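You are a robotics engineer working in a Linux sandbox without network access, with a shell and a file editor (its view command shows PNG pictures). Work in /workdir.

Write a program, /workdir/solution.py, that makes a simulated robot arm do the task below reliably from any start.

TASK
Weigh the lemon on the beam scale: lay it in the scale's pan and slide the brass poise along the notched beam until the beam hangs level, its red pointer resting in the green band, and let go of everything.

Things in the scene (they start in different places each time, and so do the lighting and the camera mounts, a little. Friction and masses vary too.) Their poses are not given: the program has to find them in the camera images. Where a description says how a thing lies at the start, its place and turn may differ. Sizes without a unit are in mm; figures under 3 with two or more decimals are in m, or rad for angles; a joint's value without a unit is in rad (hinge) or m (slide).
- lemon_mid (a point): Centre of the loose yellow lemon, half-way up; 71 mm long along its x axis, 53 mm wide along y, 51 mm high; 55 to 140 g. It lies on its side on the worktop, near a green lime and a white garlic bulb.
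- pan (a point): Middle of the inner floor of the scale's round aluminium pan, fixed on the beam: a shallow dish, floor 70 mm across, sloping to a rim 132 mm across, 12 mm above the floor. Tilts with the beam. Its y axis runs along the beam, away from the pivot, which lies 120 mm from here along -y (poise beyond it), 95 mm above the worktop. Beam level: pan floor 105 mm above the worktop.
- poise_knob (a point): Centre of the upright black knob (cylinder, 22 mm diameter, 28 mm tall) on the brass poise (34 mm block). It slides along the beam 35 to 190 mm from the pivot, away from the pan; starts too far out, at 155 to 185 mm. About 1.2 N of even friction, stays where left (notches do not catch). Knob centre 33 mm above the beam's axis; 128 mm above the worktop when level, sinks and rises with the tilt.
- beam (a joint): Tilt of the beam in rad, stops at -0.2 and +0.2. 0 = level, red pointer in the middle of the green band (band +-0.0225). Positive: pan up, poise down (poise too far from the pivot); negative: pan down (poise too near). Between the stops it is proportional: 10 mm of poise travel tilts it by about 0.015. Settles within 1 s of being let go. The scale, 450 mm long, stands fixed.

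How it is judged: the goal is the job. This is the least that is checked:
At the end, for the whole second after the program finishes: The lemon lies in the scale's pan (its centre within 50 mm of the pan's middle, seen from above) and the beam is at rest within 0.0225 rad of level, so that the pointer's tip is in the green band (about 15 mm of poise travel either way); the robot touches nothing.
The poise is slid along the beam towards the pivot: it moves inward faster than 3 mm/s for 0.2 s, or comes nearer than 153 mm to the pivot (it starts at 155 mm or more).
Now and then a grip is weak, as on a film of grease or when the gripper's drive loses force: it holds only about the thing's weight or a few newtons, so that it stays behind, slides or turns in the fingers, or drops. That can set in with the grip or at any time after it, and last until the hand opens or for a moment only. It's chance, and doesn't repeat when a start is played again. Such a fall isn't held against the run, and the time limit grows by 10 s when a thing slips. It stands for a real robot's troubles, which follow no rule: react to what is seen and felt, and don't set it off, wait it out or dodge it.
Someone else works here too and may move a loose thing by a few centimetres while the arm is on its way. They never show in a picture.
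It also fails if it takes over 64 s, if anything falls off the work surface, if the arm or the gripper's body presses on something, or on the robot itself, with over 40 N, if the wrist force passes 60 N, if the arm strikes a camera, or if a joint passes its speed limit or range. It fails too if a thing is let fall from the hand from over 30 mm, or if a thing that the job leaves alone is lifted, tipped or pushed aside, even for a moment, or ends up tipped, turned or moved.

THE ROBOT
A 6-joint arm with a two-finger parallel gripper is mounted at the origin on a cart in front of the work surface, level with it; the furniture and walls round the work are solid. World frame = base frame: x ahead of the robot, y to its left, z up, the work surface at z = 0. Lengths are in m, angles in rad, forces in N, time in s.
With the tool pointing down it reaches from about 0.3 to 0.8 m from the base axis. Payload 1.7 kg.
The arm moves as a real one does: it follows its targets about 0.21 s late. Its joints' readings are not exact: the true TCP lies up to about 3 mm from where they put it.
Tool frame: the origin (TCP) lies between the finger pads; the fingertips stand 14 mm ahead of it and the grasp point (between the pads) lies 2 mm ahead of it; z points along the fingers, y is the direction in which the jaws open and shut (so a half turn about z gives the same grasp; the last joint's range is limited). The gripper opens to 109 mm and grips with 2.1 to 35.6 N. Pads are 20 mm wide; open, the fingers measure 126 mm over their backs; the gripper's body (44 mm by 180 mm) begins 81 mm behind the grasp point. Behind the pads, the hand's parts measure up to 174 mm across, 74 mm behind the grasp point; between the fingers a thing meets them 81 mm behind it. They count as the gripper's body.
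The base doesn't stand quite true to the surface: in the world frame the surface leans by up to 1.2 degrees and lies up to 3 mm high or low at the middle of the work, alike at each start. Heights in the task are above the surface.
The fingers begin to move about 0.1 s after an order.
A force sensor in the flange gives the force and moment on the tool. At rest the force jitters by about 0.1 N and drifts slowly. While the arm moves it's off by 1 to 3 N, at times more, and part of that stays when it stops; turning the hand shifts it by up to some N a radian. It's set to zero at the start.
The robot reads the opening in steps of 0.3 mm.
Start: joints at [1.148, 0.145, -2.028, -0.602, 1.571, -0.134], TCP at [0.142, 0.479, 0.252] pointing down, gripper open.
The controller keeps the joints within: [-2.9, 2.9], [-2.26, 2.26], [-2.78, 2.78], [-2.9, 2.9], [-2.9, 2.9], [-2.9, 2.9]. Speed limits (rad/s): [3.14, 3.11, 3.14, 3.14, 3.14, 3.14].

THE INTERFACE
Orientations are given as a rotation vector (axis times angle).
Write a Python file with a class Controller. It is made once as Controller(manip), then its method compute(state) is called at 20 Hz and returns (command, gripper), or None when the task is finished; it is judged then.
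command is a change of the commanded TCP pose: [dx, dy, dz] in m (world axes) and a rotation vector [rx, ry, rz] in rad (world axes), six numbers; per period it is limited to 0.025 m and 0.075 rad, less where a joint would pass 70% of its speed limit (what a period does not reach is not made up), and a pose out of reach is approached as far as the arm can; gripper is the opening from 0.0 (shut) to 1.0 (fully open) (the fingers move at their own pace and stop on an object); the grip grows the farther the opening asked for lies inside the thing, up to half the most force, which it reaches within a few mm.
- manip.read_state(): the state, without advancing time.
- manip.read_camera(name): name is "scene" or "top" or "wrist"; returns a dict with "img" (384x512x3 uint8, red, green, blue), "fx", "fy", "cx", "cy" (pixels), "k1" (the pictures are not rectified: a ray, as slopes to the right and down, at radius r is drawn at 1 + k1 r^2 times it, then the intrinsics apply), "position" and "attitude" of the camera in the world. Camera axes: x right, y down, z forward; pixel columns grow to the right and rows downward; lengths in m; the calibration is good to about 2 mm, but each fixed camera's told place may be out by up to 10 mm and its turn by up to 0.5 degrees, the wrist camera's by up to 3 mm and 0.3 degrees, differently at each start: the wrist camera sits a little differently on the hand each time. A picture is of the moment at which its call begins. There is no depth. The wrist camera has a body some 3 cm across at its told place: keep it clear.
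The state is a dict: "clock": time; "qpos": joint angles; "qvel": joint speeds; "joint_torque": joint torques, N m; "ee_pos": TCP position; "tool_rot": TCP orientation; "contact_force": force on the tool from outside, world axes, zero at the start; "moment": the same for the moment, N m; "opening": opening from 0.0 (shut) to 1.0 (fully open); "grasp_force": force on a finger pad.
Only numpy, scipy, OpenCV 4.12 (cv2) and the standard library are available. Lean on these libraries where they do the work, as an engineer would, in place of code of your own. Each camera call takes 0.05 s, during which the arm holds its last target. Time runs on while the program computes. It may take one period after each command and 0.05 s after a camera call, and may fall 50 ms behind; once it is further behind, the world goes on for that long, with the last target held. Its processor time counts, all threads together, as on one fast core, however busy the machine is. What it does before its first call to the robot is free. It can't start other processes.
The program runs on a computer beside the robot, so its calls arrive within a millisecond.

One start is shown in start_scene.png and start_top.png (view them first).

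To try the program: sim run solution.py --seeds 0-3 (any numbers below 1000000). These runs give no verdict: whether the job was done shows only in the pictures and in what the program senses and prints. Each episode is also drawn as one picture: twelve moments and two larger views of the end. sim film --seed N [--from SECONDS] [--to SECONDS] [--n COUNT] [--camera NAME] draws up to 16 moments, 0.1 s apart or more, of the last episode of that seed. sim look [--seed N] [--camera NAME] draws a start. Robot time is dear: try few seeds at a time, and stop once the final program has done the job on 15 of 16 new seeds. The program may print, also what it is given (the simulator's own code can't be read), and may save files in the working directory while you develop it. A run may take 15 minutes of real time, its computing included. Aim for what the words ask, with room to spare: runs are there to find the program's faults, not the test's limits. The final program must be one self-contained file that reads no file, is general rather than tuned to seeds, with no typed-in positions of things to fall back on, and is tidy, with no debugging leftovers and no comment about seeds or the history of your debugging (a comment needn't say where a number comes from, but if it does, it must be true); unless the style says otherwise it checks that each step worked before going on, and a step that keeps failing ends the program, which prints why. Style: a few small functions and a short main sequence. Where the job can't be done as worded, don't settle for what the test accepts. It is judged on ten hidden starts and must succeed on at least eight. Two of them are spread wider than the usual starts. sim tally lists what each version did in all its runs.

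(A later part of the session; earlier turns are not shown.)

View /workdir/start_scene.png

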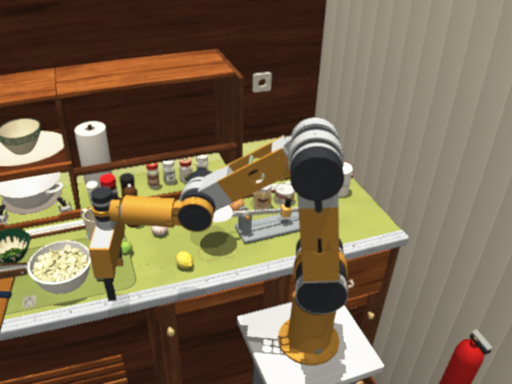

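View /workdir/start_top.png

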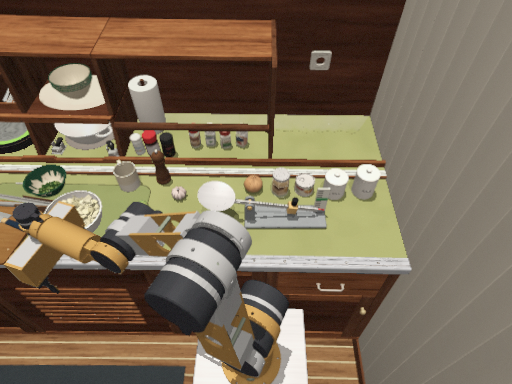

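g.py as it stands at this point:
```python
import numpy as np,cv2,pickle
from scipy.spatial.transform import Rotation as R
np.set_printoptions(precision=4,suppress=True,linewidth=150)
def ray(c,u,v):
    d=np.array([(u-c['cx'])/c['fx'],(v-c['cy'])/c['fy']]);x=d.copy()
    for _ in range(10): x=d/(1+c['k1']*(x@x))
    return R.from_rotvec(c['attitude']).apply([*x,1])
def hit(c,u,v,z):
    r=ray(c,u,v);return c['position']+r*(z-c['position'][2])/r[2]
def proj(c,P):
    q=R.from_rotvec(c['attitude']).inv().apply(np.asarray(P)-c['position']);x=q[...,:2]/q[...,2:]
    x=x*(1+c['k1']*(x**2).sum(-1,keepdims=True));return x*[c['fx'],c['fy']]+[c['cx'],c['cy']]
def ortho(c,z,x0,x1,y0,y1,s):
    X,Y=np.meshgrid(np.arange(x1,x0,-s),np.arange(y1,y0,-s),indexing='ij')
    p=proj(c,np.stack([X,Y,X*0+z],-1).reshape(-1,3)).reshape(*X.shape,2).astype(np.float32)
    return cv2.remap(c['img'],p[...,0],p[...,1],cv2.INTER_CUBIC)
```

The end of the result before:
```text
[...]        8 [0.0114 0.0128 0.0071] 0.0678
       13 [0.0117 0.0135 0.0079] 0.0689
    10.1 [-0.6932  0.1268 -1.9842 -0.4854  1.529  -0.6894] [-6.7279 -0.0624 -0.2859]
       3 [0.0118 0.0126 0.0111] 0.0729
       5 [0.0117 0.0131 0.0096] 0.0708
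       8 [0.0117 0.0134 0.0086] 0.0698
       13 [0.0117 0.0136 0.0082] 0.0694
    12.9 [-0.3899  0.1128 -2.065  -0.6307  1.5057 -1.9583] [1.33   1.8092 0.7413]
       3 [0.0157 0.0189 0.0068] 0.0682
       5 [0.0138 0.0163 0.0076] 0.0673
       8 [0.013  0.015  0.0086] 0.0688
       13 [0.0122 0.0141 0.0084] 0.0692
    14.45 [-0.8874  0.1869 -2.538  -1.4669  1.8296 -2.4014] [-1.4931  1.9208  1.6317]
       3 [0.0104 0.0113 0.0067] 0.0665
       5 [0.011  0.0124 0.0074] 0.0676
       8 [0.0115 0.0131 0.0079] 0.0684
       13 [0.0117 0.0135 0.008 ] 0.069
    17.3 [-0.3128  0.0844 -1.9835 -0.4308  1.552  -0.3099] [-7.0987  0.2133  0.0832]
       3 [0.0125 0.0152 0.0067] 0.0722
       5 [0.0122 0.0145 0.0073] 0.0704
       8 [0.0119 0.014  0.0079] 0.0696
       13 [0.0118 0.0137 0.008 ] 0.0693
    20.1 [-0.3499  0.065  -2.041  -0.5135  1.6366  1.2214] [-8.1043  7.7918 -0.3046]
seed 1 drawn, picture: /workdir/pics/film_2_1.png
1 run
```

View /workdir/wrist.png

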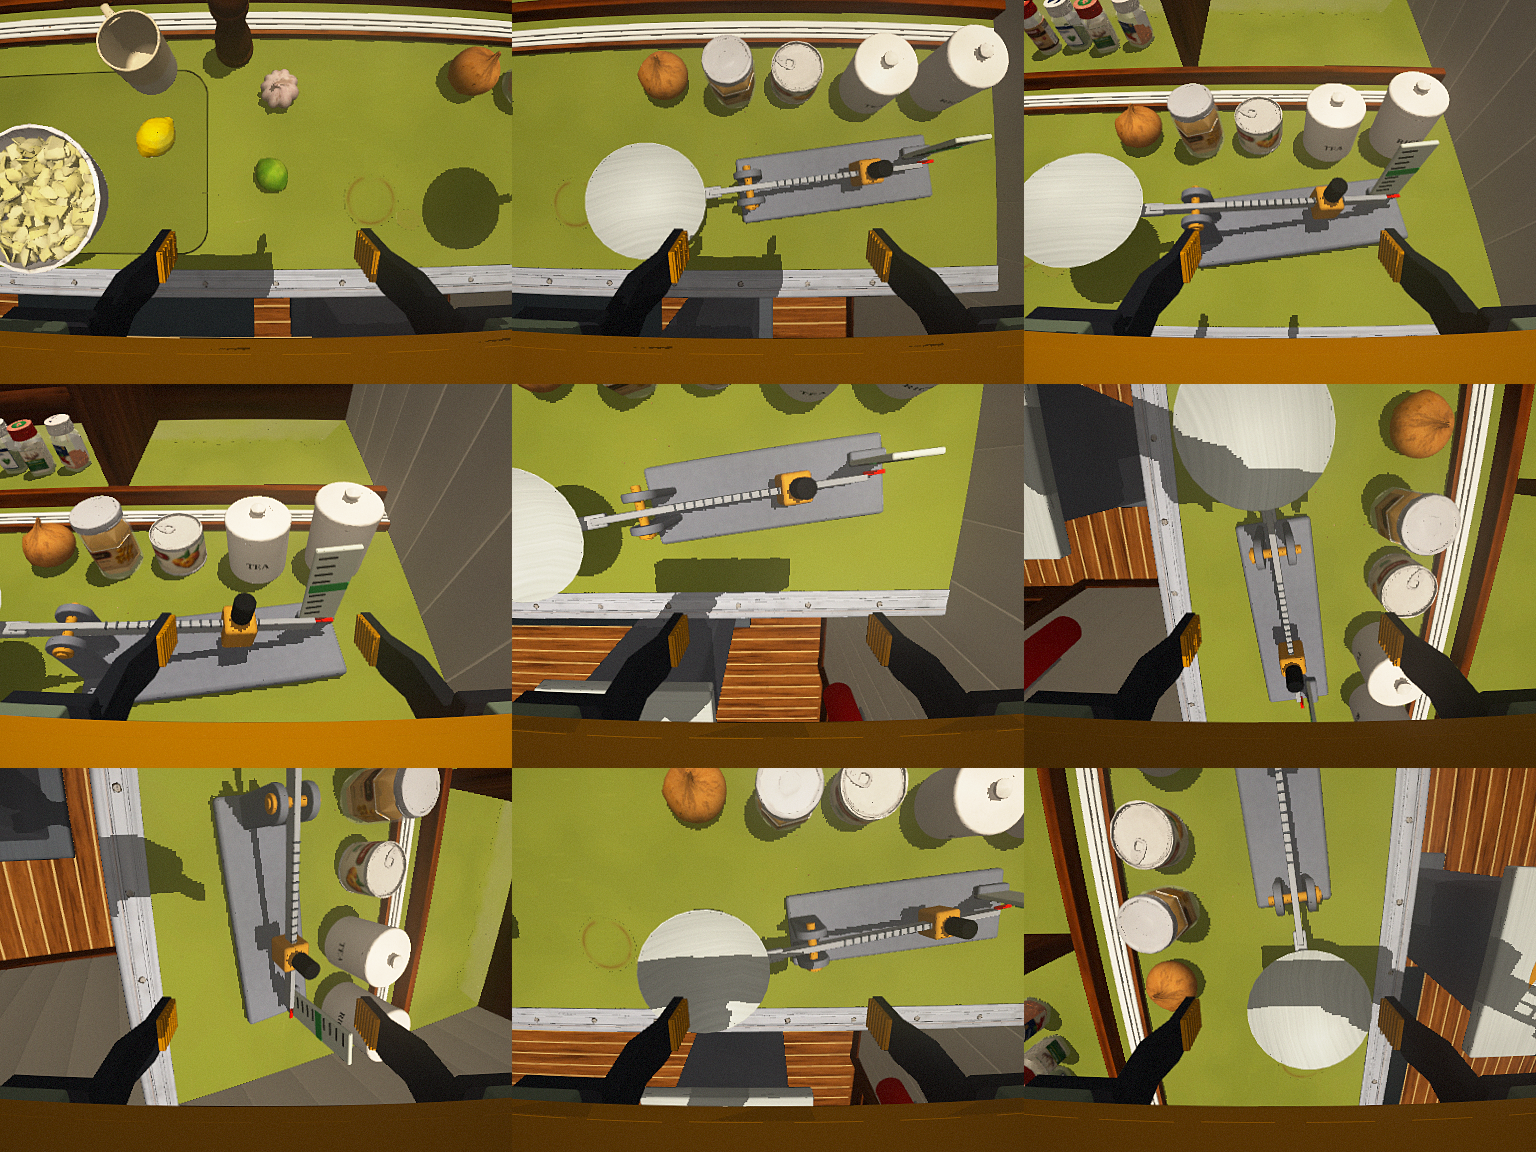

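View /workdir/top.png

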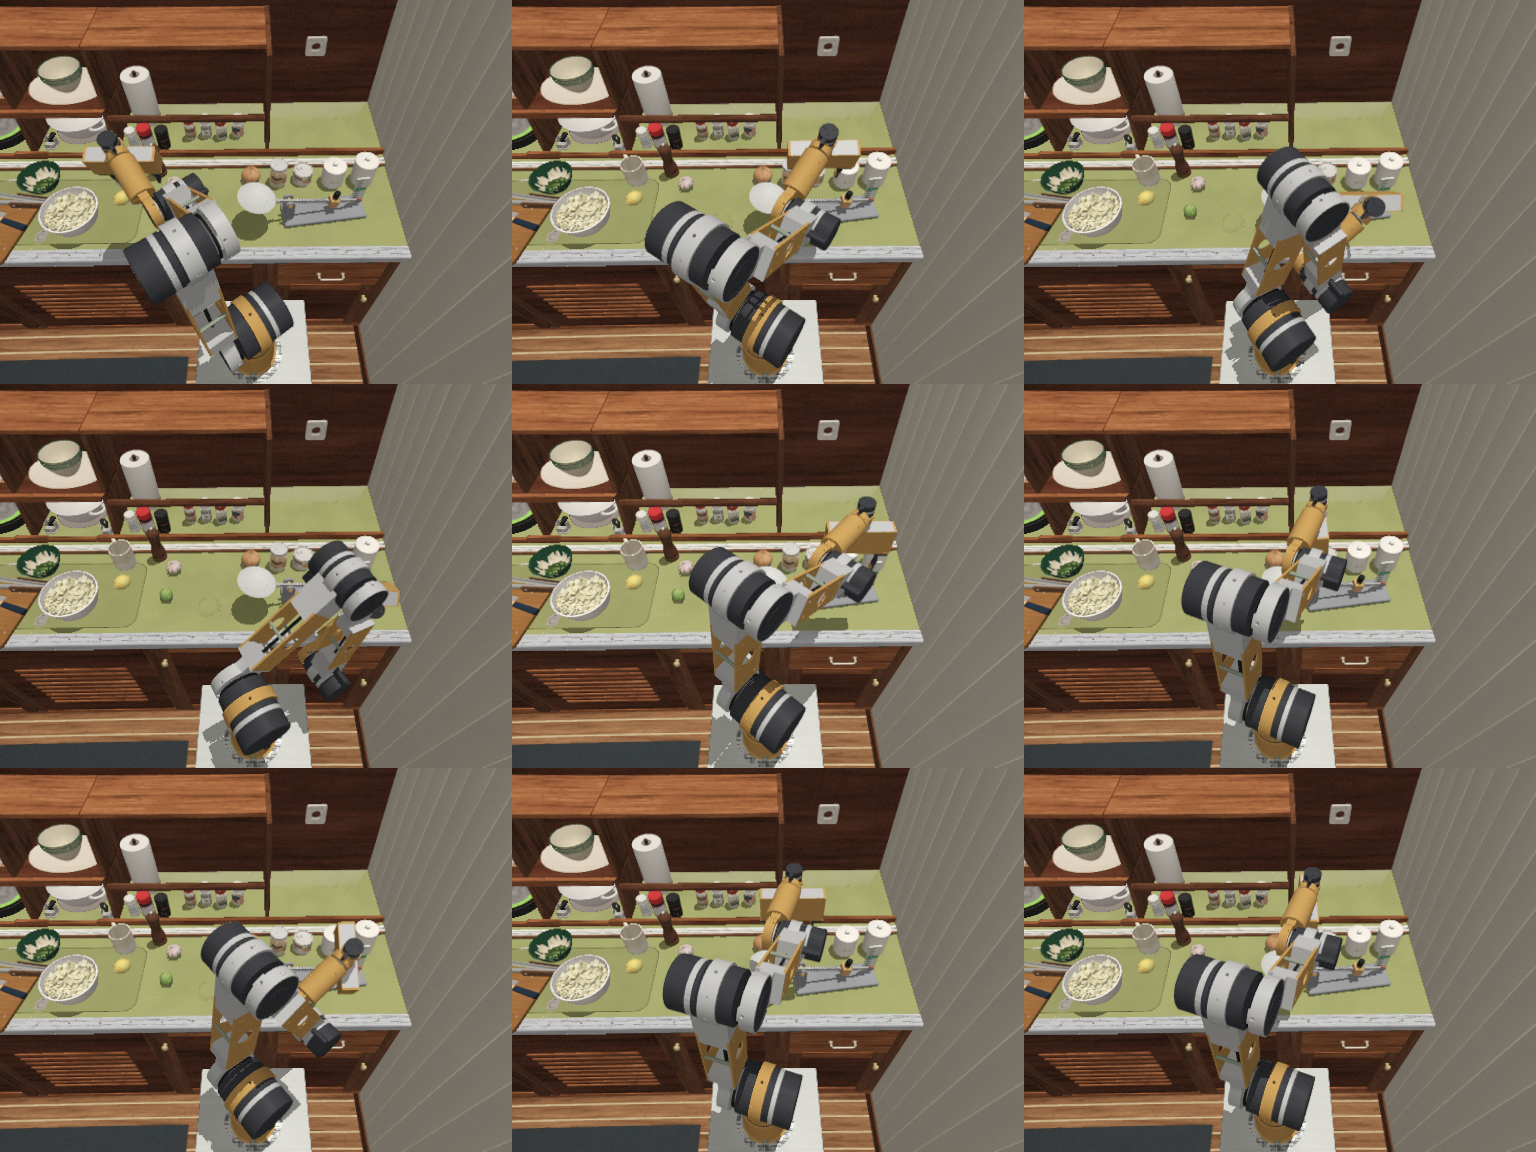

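```bash
cd /workdir; python3 -c "
from g import *
P,L=pickle.load(open('d/p1.pkl','rb'))
def z(i,x,y):
  im=cv2.resize(P[i][1]['wrist']['img'][y:y+150,x:x+190,::-1],None,fx=4,fy=4,interpolation=cv2.INTER_CUBIC);return im
cv2.imwrite('m.png',np.vstack([np.hstack([z(2,270,110),z(3,200,140)]),np.hstack([z(4,260,20),z(6,220,160)])]))
cv2.imwrite('m2.png',np.vstack([np.hstack([z(2,90,130),z(3,0,180)]),np.hstack([z(4,50,60),z(6,200,0)])]))
for p in P:print(p[1]['wrist']['position'])
"
```

View /workdir/m.png

View /workdir/m2.png

```text
[0.4549 0.3408 0.4548]
[ 0.4551 -0.1491  0.4649]
[ 0.3352 -0.2254  0.4137]
[ 0.3431 -0.3051  0.3433]
[ 0.5009 -0.2569  0.3999]
[ 0.4621 -0.0472  0.4002]
[ 0.3079 -0.1767  0.3553]
[ 0.5609 -0.0767  0.41  ]
[ 0.4816 -0.1756  0.41  ]
```

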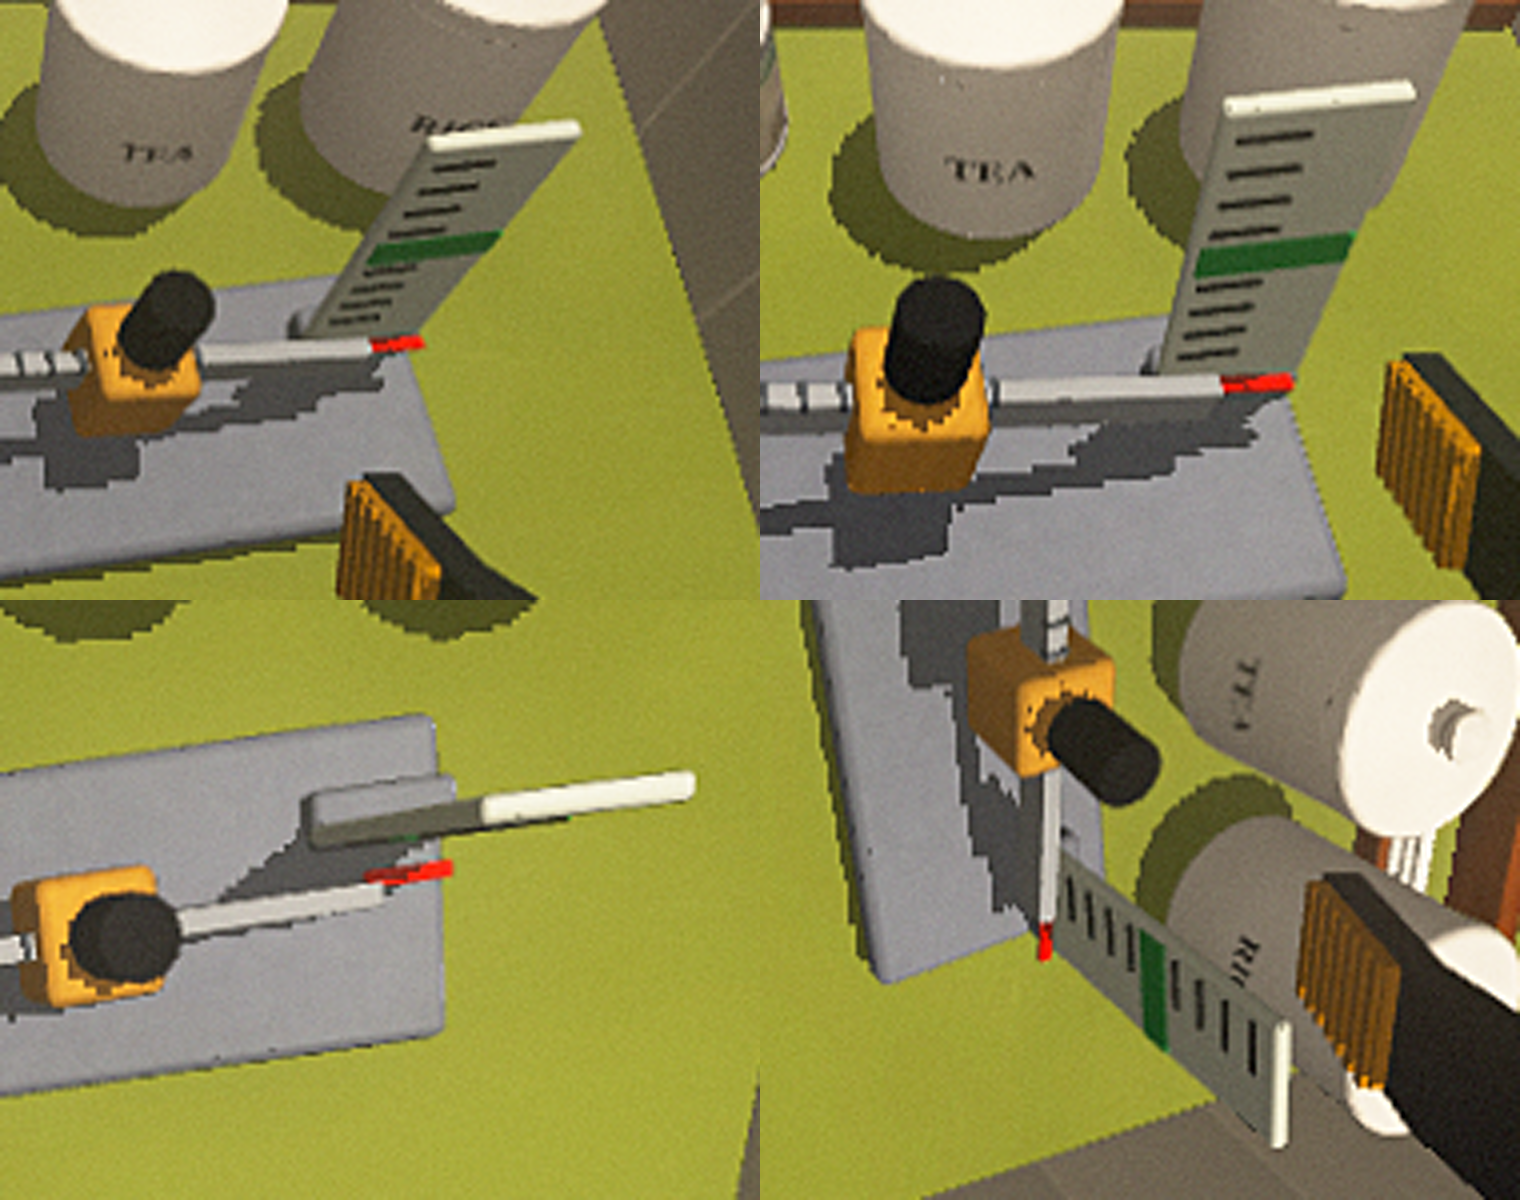

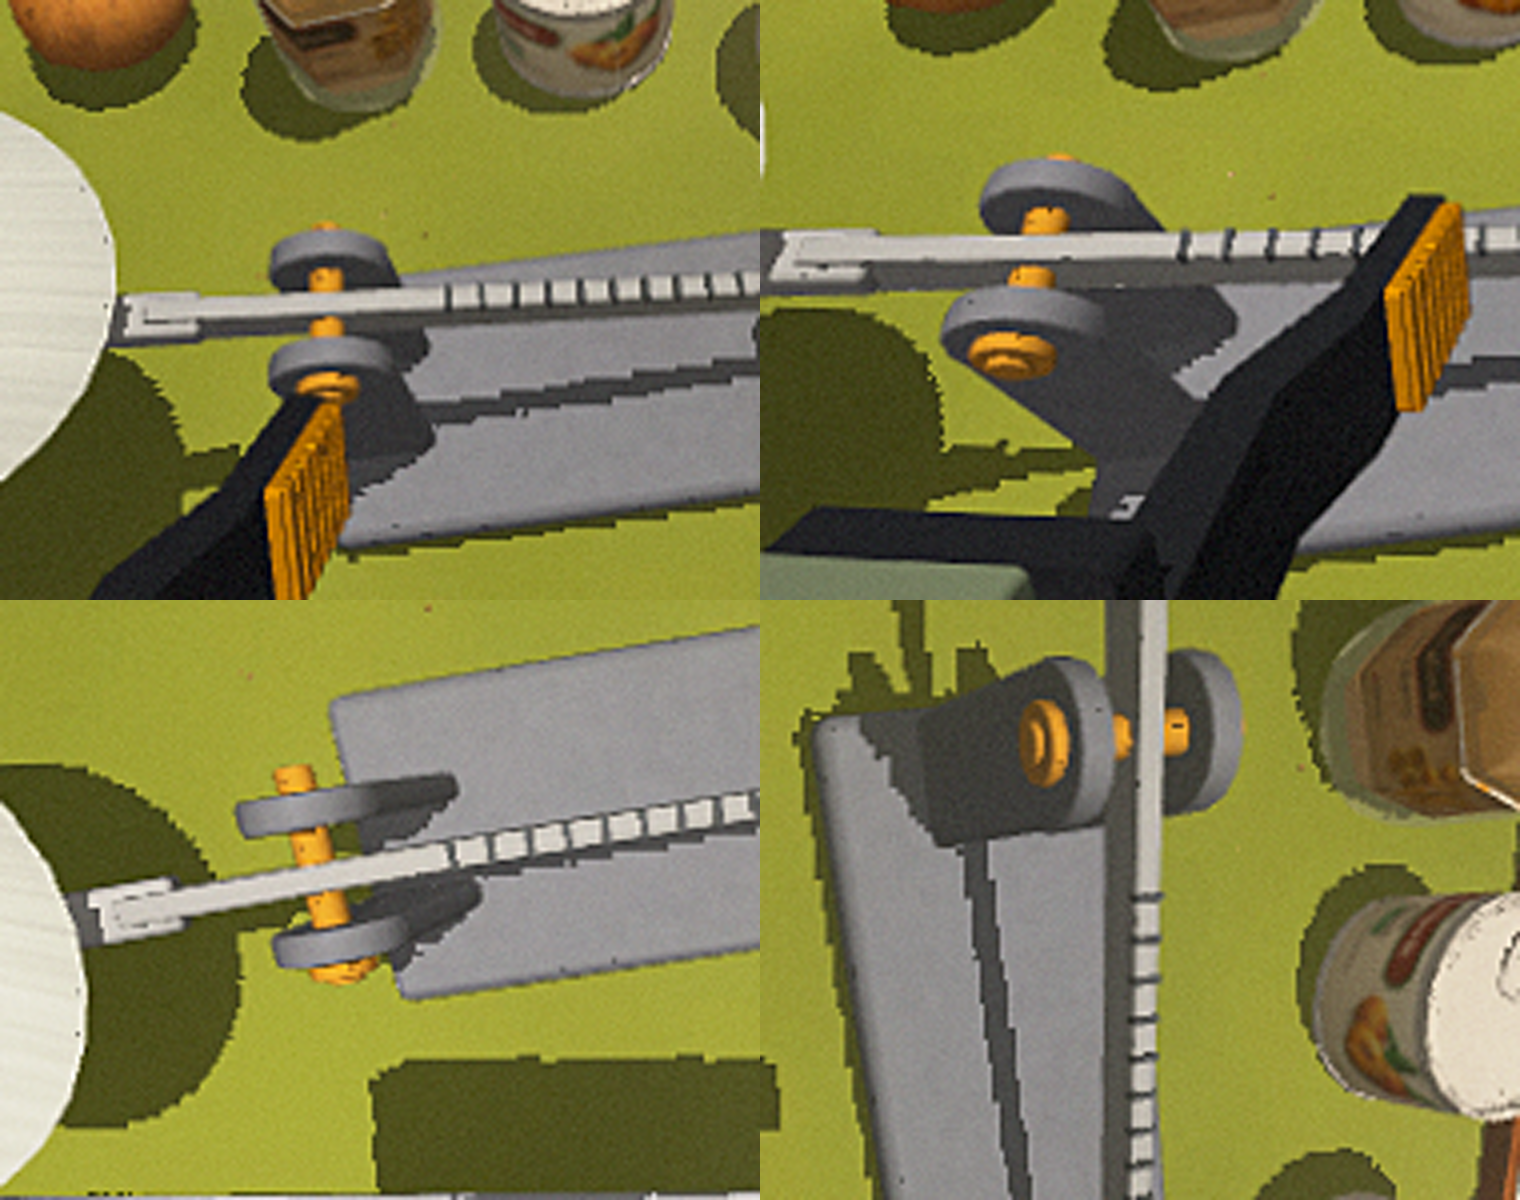

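```bash
cd /workdir; cat > t.py <<'E'
from g import *
P,L=pickle.load(open('d/p1.pkl','rb'))
C=[p[1]['wrist'] for p in P]
def tri(obs):
    A=0;b=0
    for i,u,v in obs:
        r=ray(C[i],u,v);r/=np.linalg.norm(r);M=np.eye(3)-np.outer(r,r);A=A+M;b=b+M@C[i]['position']
    X=np.linalg.solve(A,b);return X,np.array([np.linalg.norm(proj(C[i],X)-[u,v]) for i,u,v in obs]).round(1)
o1={2:(270,110,0,0),3:(200,140,760,0),4:(260,20,0,600),6:(220,160,760,600)}
o2={2:(90,130,0,0),3:(0,180,760,0),4:(50,60,0,600),6:(200,0,760,600)}
def f(o,d): return tri([(i,o[i][0]+(u-o[i][2]+.5)/4-.5,o[i][1]+(v-o[i][3]+.5)/4-.5) for i,(u,v) in d.items()])
pts={'tip':f(o1,{2:(423,343),3:(1292,382),4:(452,868),6:(1045,958)}),
'redstart':f(o1,{2:(372,347),3:(1222,386),6:(1046,924)}),
'gl':f(o1,{2:(372,256),3:(1198,264),6:(1150,934)}),
'gr':f(o1,{2:(495,241),3:(1350,246),6:(1157,1046)}),
'gl_top':f(o1,{2:(378,246),3:(1200,251),6:(1162,940)}),
'gl_bot':f(o1,{2:(366,266),3:(1195,278),6:(1140,928)}),
'dialtopl':f(o1,{2:(428,143),3:(1226,104),4:(484,809),6:(1282,1022)}),
'dialtopr':f(o1,{2:(580,128),3:(1414,90),4:(694,783),6:(1279,1145)}),
'knobtop':f(o1,{2:(177,303),3:(940,316),4:(134,937),6:(1122,768)}),
'pivtop':f(o2,{2:(326,302),3:(1038,244),4:(312,876),6:(1152,733)}),
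'pinfront':f(o2,{2:(327,391),3:(1010,360),4:(342,980),6:(1036,744)}),
'cheekf':f(o2,{2:(330,345),3:(1025,298),4:(325,944),6:(1100,735)}),
}
for k,v in pts.items():print(k,*v)
piv=pts['pivtop'][0].copy();piv[2]-=.007
e=pts['gr'][0]-pts['gl'][0];print(np.arctan2(e[1],e[0]))
e=pts['knobtop'][0]-piv;a=np.arctan2(e[1],e[0]);print(a)
for k,v in pts.items():print(k,R.from_euler('z',-a).apply(v[0]-piv)*1000)
import colorsys
for i,u,v in [(0,155,135),(0,150,150),(0,271,175),(0,200,60+100),(0,350,120),(0,50,200),(0,472,72),(3,318,203),(3,315,236),(3,240,258),(3,243,222),(1,130,200),(7,190,220),(7,190,160),(1,330,200)]:
    print(i,u,v,C[i]['img'][v,u],cv2.cvtColor(C[i]['img'],cv2.COLOR_RGB2HSV)[v,u])
E
python3 t.py
```

View /workdir/pics/film_2_1.png

```text
tip [ 0.4982 -0.3959  0.0425] [0.7 1.  0.9 2. ]
redstart [ 0.4865 -0.3699  0.0627] [1.6 0.9 2. ]
gl [ 0.5033 -0.3604  0.0961] [0.9 1.1 1.6]
gr [ 0.5048 -0.3974  0.1027] [1.4 0.7 1.6]
gl_top [ 0.5043 -0.3605  0.1008] [0.7 1.  1.5]
gl_bot [ 0.5019 -0.3599  0.0922] [1.1 0.9 1.5]
dialtopl [ 0.5105 -0.3597  0.1491] [1.3 1.4 1.  2.7]
dialtopr [ 0.5163 -0.4037  0.1482] [0.8 1.3 1.4 2.5]
knobtop [ 0.4821 -0.296   0.1065] [1.1 1.2 1.7 3.2]
pivtop [ 0.4601 -0.1303  0.1016] [0.7 2.9 2.8 3.1]
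pinfront [ 0.4326 -0.1336  0.1003] [1.5 2.5 2.5 4.2]
cheekf [ 0.4445 -0.1336  0.1059] [0.9 4.6 3.6 2.4]
-1.5320928417986615
-1.4386553001712161
tip [268.3895   2.7325 -52.0759]
redstart [241.0492  -5.3833 -31.9316]
gl [233.8473  12.536    1.5002]
gr [270.7099   9.0816   8.0891]
gl_top [234.0284  13.5028   6.1923]
gl_bot [233.1495  11.2005  -2.404 ]
dialtopl [234.1125  19.6708  54.4945]
dialtopr [278.5038  19.7122  53.61  ]
knobtop [167.2174  -0.      11.8812]
pivtop [0. 0. 7.]
pinfront [ -0.3245 -27.7342   5.7374]
cheekf [  1.288  -15.8934  11.3602]
0 155 135 [244 225   0] [ 28 255 244]
0 150 150 [198 153   0] [ 23 255 198]
0 271 175 [140 177  34] [ 38 206 177]
0 200 160 [141 143  46] [ 31 173 143]
0 350 120 [139 142  36] [ 31 190 142]
0 50 200 [234 213 127] [ 24 117 234]
0 472 72 [156  92  28] [ 15 209 156]
3 318 203 [35 81 31] [ 58 157  81]
3 315 236 [222 121 116] [  1 122 222]
3 240 258 [105  71  22] [ 18 202 105]
3 243 222 [40 36 34] [10 38 40]
1 130 200 [225 222 205] [ 26  23 225]
7 190 220 [110 109  98] [ 28  28 110]
7 190 160 [212 208 190] [ 25  26 212]
1 330 200 [132 134 132] [ 60   4 134]
```

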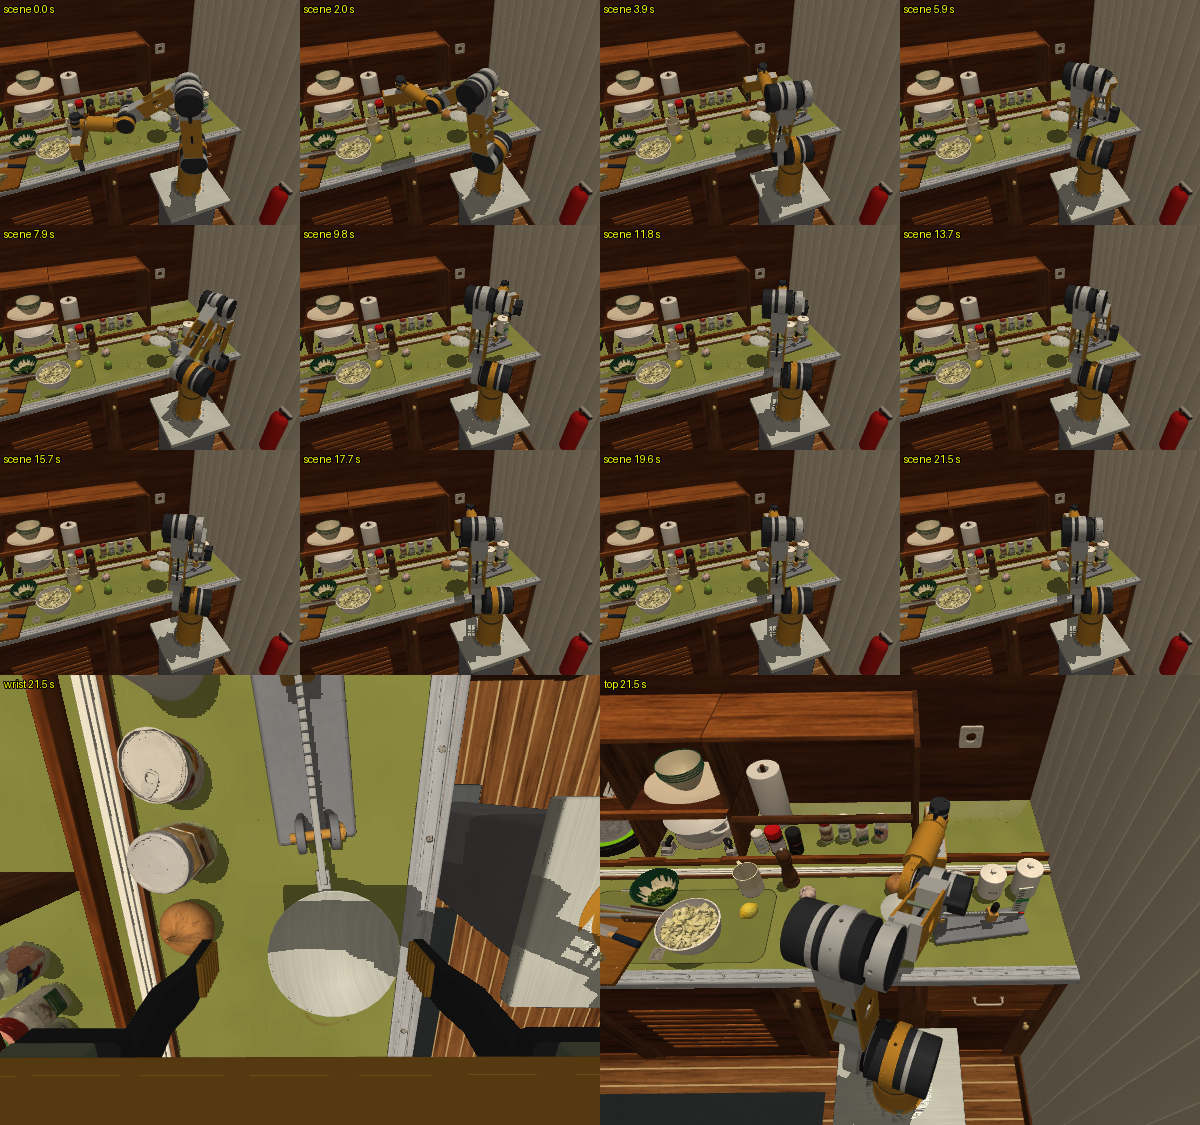

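```bash
cd /workdir; cat > t2.py <<'E'
from g import *
from scipy.optimize import least_squares
P,L=pickle.load(open('d/p1.pkl','rb'))
C=[p[1]['wrist'] for p in P]
o1={2:(270,110,0,0),3:(200,140,760,0),4:(260,20,0,600),6:(220,160,760,600)}
o2={2:(90,130,0,0),3:(0,180,760,0),4:(50,60,0,600),6:(200,0,760,600)}
def f(o,d): return [(i,o[i][0]+(u-o[i][2]+.5)/4-.5,o[i][1]+(v-o[i][3]+.5)/4-.5) for i,(u,v) in d.items()]
pts={'tip':f(o1,{2:(423,343),3:(1292,382),4:(452,868),6:(1045,958)}),
'gl':f(o1,{2:(372,256),3:(1198,264),6:(1150,934)}),
'gr':f(o1,{2:(495,241),3:(1350,246),6:(1157,1046)}),
'gl_top':f(o1,{2:(378,246),3:(1200,251),6:(1162,940)}),
'gl_bot':f(o1,{2:(366,266),3:(1195,278),6:(1140,928)}),
'dialtopl':f(o1,{2:(428,143),3:(1226,104),4:(484,809),6:(1282,1022)}),
'dialtopr':f(o1,{2:(580,128),3:(1414,90),4:(694,783),6:(1279,1145)}),
'knobtop':f(o1,{2:(177,303),3:(940,316),4:(134,937),6:(1122,768)}),
'notch1':f(o2,{2:(447,296),3:(1185,243),4:(452,855),6:(1146,897)}),
'pivtop':f(o2,{2:(326,302),3:(1038,244),4:(312,876),6:(1152,733)}),
'pinfront':f(o2,{2:(327,391),3:(1010,360),4:(342,980),6:(1036,744)}),
'basecorner':f(o1,{2:(452,500),3:(1342,585),4:(440,1030),6:(888,978)}),
}
for i,c in enumerate(C):
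    h=cv2.cvtColor(c['img'],cv2.COLOR_RGB2HSV)
    m=(((h[...,0]<5)|(h[...,0]>172))&(h[...,1]>170)&(h[...,2]>130)).astype(np.uint8)
    n,l,s,ce=cv2.connectedComponentsWithStats(m)
    for k in range(1,n):
        if s[k,4]>8 and np.linalg.norm(ce[k]-proj(c,[.495,-.387,.045]))<12: pts.setdefault('red',[]).append((i,*ce[k]))
print(pts['red'])
K=list(pts)
def cam(i,x):
    c=dict(C[i]);r=R.from_rotvec(c['attitude']);c['position']=c['position']+r.apply(x[:3]);c['attitude']=(r*R.from_rotvec(x[3:6])).as_rotvec();return c
def res(x):
    cs=[cam(i,x) for i in range(9)];X=x[6:].reshape(-1,3)
    return np.r_[np.concatenate([proj(cs[i],X[k])-[u,v] for k,n in enumerate(K) for i,u,v in pts[n]]),x[:3]/.003,x[3:6]/.005]
s=least_squares(res,np.r_[np.zeros(6),np.tile([.48,-.3,.1],len(K))]);print(s.x[:6],s.fun.std(),s.fun.round(1))
X=dict(zip(K,s.x[6:].reshape(-1,3)))
piv=X['pivtop']-[0,0,.007];e=X['knobtop']-piv;a=np.arctan2(e[1],e[0]);print(piv,a)
for k,v in X.items():print(k,R.from_euler('z',-a).apply(v-piv)*1000)
for p in P:
  st=p[0];T=R.from_rotvec(st['tool_rot']);w=p[1]['wrist'];print(T.inv().apply(w['position']-st['ee_pos']),(T.inv()*R.from_rotvec(w['attitude'])).as_rotvec())
E
python3 t2.py
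```

```text
[(1, np.float64(416.04545454545456), np.float64(161.45454545454547)), (2, np.float64(369.27272727272725), np.float64(195.66666666666666)), (3, np.float64(325.26785714285717), np.float64(235.64285714285714)), (4, np.float64(362.81538461538463), np.float64(87.83076923076923)), (5, np.float64(277.54545454545456), np.float64(321.09090909090907)), (6, np.float64(290.75), np.float64(245.65)), (7, np.float64(495.0869565217391), np.float64(137.65217391304347))]
[ 0.0051 -0.0003 -0.0023  0.0026 -0.0068  0.005 ] 0.6899981621910163 [ 0.3 -0.4  0.3  0.3 -0.6 -0.   0.2  0.  -0.2 -0.5  0.   0.5  0.1  0.2  0.4 -0.3 -0.2  0.2 -0.1 -0.1 -0.5 -0.5  0.1  0.4 -0.1  0.4  0.  -0.5 -0.1
  0.3 -0.2  0.1  0.7 -0.7 -0.1  0.7 -0.8 -0.3  0.1  0.6  0.3 -0.6  0.4  0.1 -0.7 -0.1 -0.2  0.1  0.1  0.  -0.4  0.6  0.2 -0.2  0.5  0.1  0.  -0.1
 -0.2  0.5  0.3 -0.1  0.4 -0.1 -0.3 -0.6 -1.5  0.6  1.  -1.1 -0.3  0.7 -0.1  0.5 -1.   0.4  0.9 -0.9  0.4  0.3  0.4  0.4 -0.1 -0.1 -0.6 -0.4  0.
  0.5 -0.2 -0.1  1.2 -1.1  0.3 -1.1  2.4  0.8 -0.3 -2.   1.5 -0.2 -2.7  1.7  1.7 -0.1 -0.8  0.5 -1.4  1. ]
[ 0.463  -0.1304  0.0939] -1.4439192561835117
tip [271.3288   2.8995 -53.2142]
gl [238.5393  15.5008  -3.3088]
gr [276.8059  12.277    2.6905]
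gl_top [238.7014  16.4272   1.5805]
gl_bot [237.8717  14.1643  -7.4435]
dialtopl [237.3368  19.6819  54.9091]
dialtopr [281.9788  19.7176  53.8805]
knobtop [169.5708   0.      11.5715]
notch1 [35.0875 -1.3835  2.3577]
pivtop [0. 0. 7.]
pinfront [ -0.3058 -28.1578   5.4165]
basecorner [276.644  -48.8725 -79.897 ]
red [260.8819   1.9864 -46.6535]
[ 0.0792 -0.0103 -0.1478] [-0.2225 -0.2224  1.5604]
[ 0.0792 -0.0103 -0.1478] [-0.2225 -0.2224  1.5604]
[ 0.0792 -0.0103 -0.1478] [-0.2225 -0.2224  1.5604]
[ 0.0792 -0.0103 -0.1478] [-0.2225 -0.2224  1.5604]
[ 0.0792 -0.0103 -0.1478] [-0.2225 -0.2224  1.5604]
[ 0.0792 -0.0103 -0.1478] [-0.2225 -0.2224  1.5604]
[ 0.0792 -0.0103 -0.1478] [-0.2225 -0.2224  1.5604]
[ 0.0792 -0.0103 -0.1478] [-0.2225 -0.2224  1.5604]
[ 0.0792 -0.0103 -0.1478] [-0.2225 -0.2224  1.5604]
```

```bash
cd /workdir; rm pics/look*; for s in $(seq 4 33); do sim look --seed $s --camera top; done > looks.txt; python3 -c "
import cv2,numpy as np
fs=[l.split()[-1] for l in open('looks.txt')]
im=[cv2.resize(cv2.imread(f)[135:255,50:410],None,fx=1.5,fy=1.5,interpolation=cv2.INTER_CUBIC) for f in fs]
for i,x in enumerate(im):cv2.putText(x,str(i+4),(2,15),0,.6,(0,255,255),2)
cv2.imwrite('m.png',np.vstack([np.hstack(im[i*3:i*3+3]) for i in range(10)]))"
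```

View /workdir/m.png

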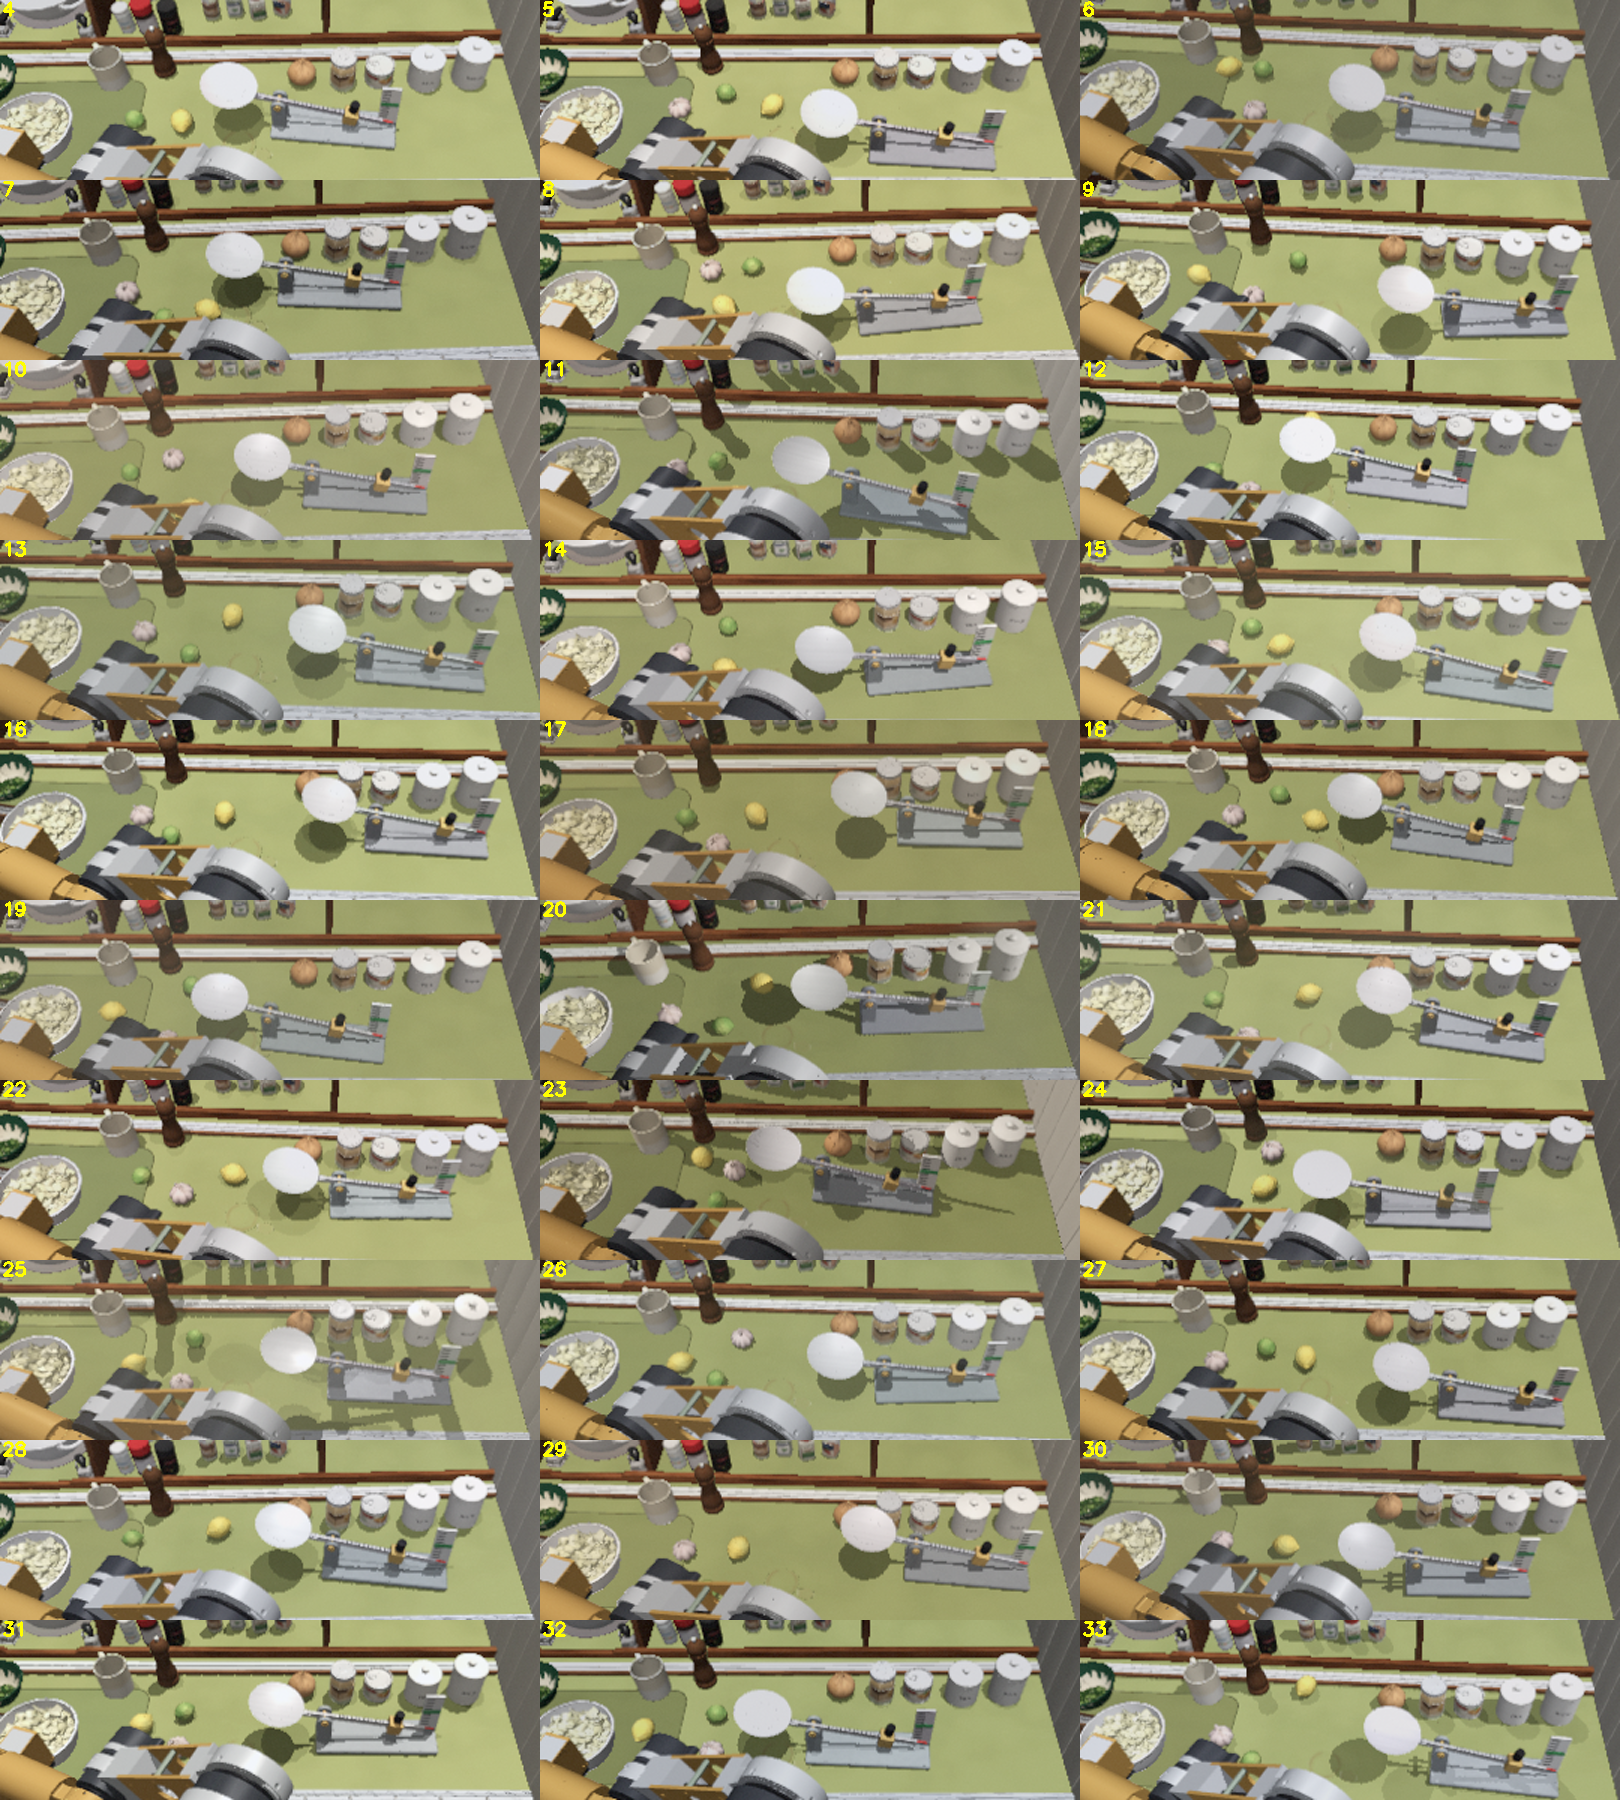

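```bash
cd /workdir; cat > fk.py <<'E'
from g import *
from scipy.optimize import least_squares
def fk(q,x):
    h,l1,l2,off,l3,l4,a=x[:7]
    T=R.from_euler('z',q[0]);p=np.array([0,0,h])+T.apply([a,off,0])
    T=T*R.from_euler('y',q[1]);p=p+T.apply([0,0,l1])
    T=T*R.from_euler('y',-q[2]);p=p+T.apply([x[7],0,l2])
    T=T*R.from_euler('y',q[3]);p=p+T.apply([0,0,l3])
    T=T*R.from_euler('z',q[4]-np.pi/2);p=p+T.apply([l4,0,0])
    return p,T*R.from_euler('x',q[5])*R.from_matrix([[0,0,1],[0,-1,0],[1,0,0]])
if __name__=='__main__':
    P,L=pickle.load(open('d/p1.pkl','rb'));L=L[::6]
    s=least_squares(lambda x:np.concatenate([fk(s['qpos'],x)[0]-s['ee_pos'] for s in L]),[.15,.4,.4,.07,.1,.25,0,0]);print(s.x,s.fun.std())
    print([round((fk(t['qpos'],s.x)[1].inv()*R.from_rotvec(t['tool_rot'])).magnitude(),3) for t in L[::8]]);np.save('d/fk.npy',s.x)
    st,o=pickle.load(open('d/p0.pkl','rb'))
    def tri(obs):
        A=0;b=0
        for c,u,v in obs:
            r=ray(c,u,v);r/=np.linalg.norm(r);M=np.eye(3)-np.outer(r,r);A=A+M;b=b+M@c['position']
        return np.linalg.solve(A,b)
    w=P[0][1]['wrist']
    print('mug rim',tri([(o['top'],119,164),(w,128,39)]))
    print('bowl',tri([(o['top'],69,207),(o['scene'],70,260),(w,30,197)]))
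    print('shelf top front right',tri([(o['top'],270,44),(o['scene'],249,69)]))
    print('mill top',tri([(o['top'],150,139),(o['scene'],137,178)]))
    print('rail end',tri([(o['top'],384,152),(P[2][1]['wrist'],421,72),(P[3][1]['wrist'],386,105)]))
    print('rice',tri([(P[1][1]['wrist'],474,49),(P[2][1]['wrist'],401,89),(P[3][1]['wrist'],352,111)]))
    print('jar',tri([(P[1][1]['wrist'],216,59),(P[2][1]['wrist'],167,102),(P[3][1]['wrist'],97,131)]))
E
python3 fk.py
```

```text
[0.2706 0.3608 0.2908 0.0668 0.2037 0.2104 0.     0.    ] 5.353898812955282e-11
[0.0, 0.0, 0.0, 0.0, 0.0, 0.0, 0.0, 0.0]
mug rim [0.6692 0.5219 0.0538]
bowl [0.4471 0.6354 0.0907]
shelf top front right [ 0.7918 -0.0649  0.4636]
mill top [0.6776 0.375  0.1794]
rail end [ 0.6819 -0.4901  0.0853]
rice [ 0.6336 -0.4292  0.1115]
jar [ 0.6269 -0.0997  0.0873]
```

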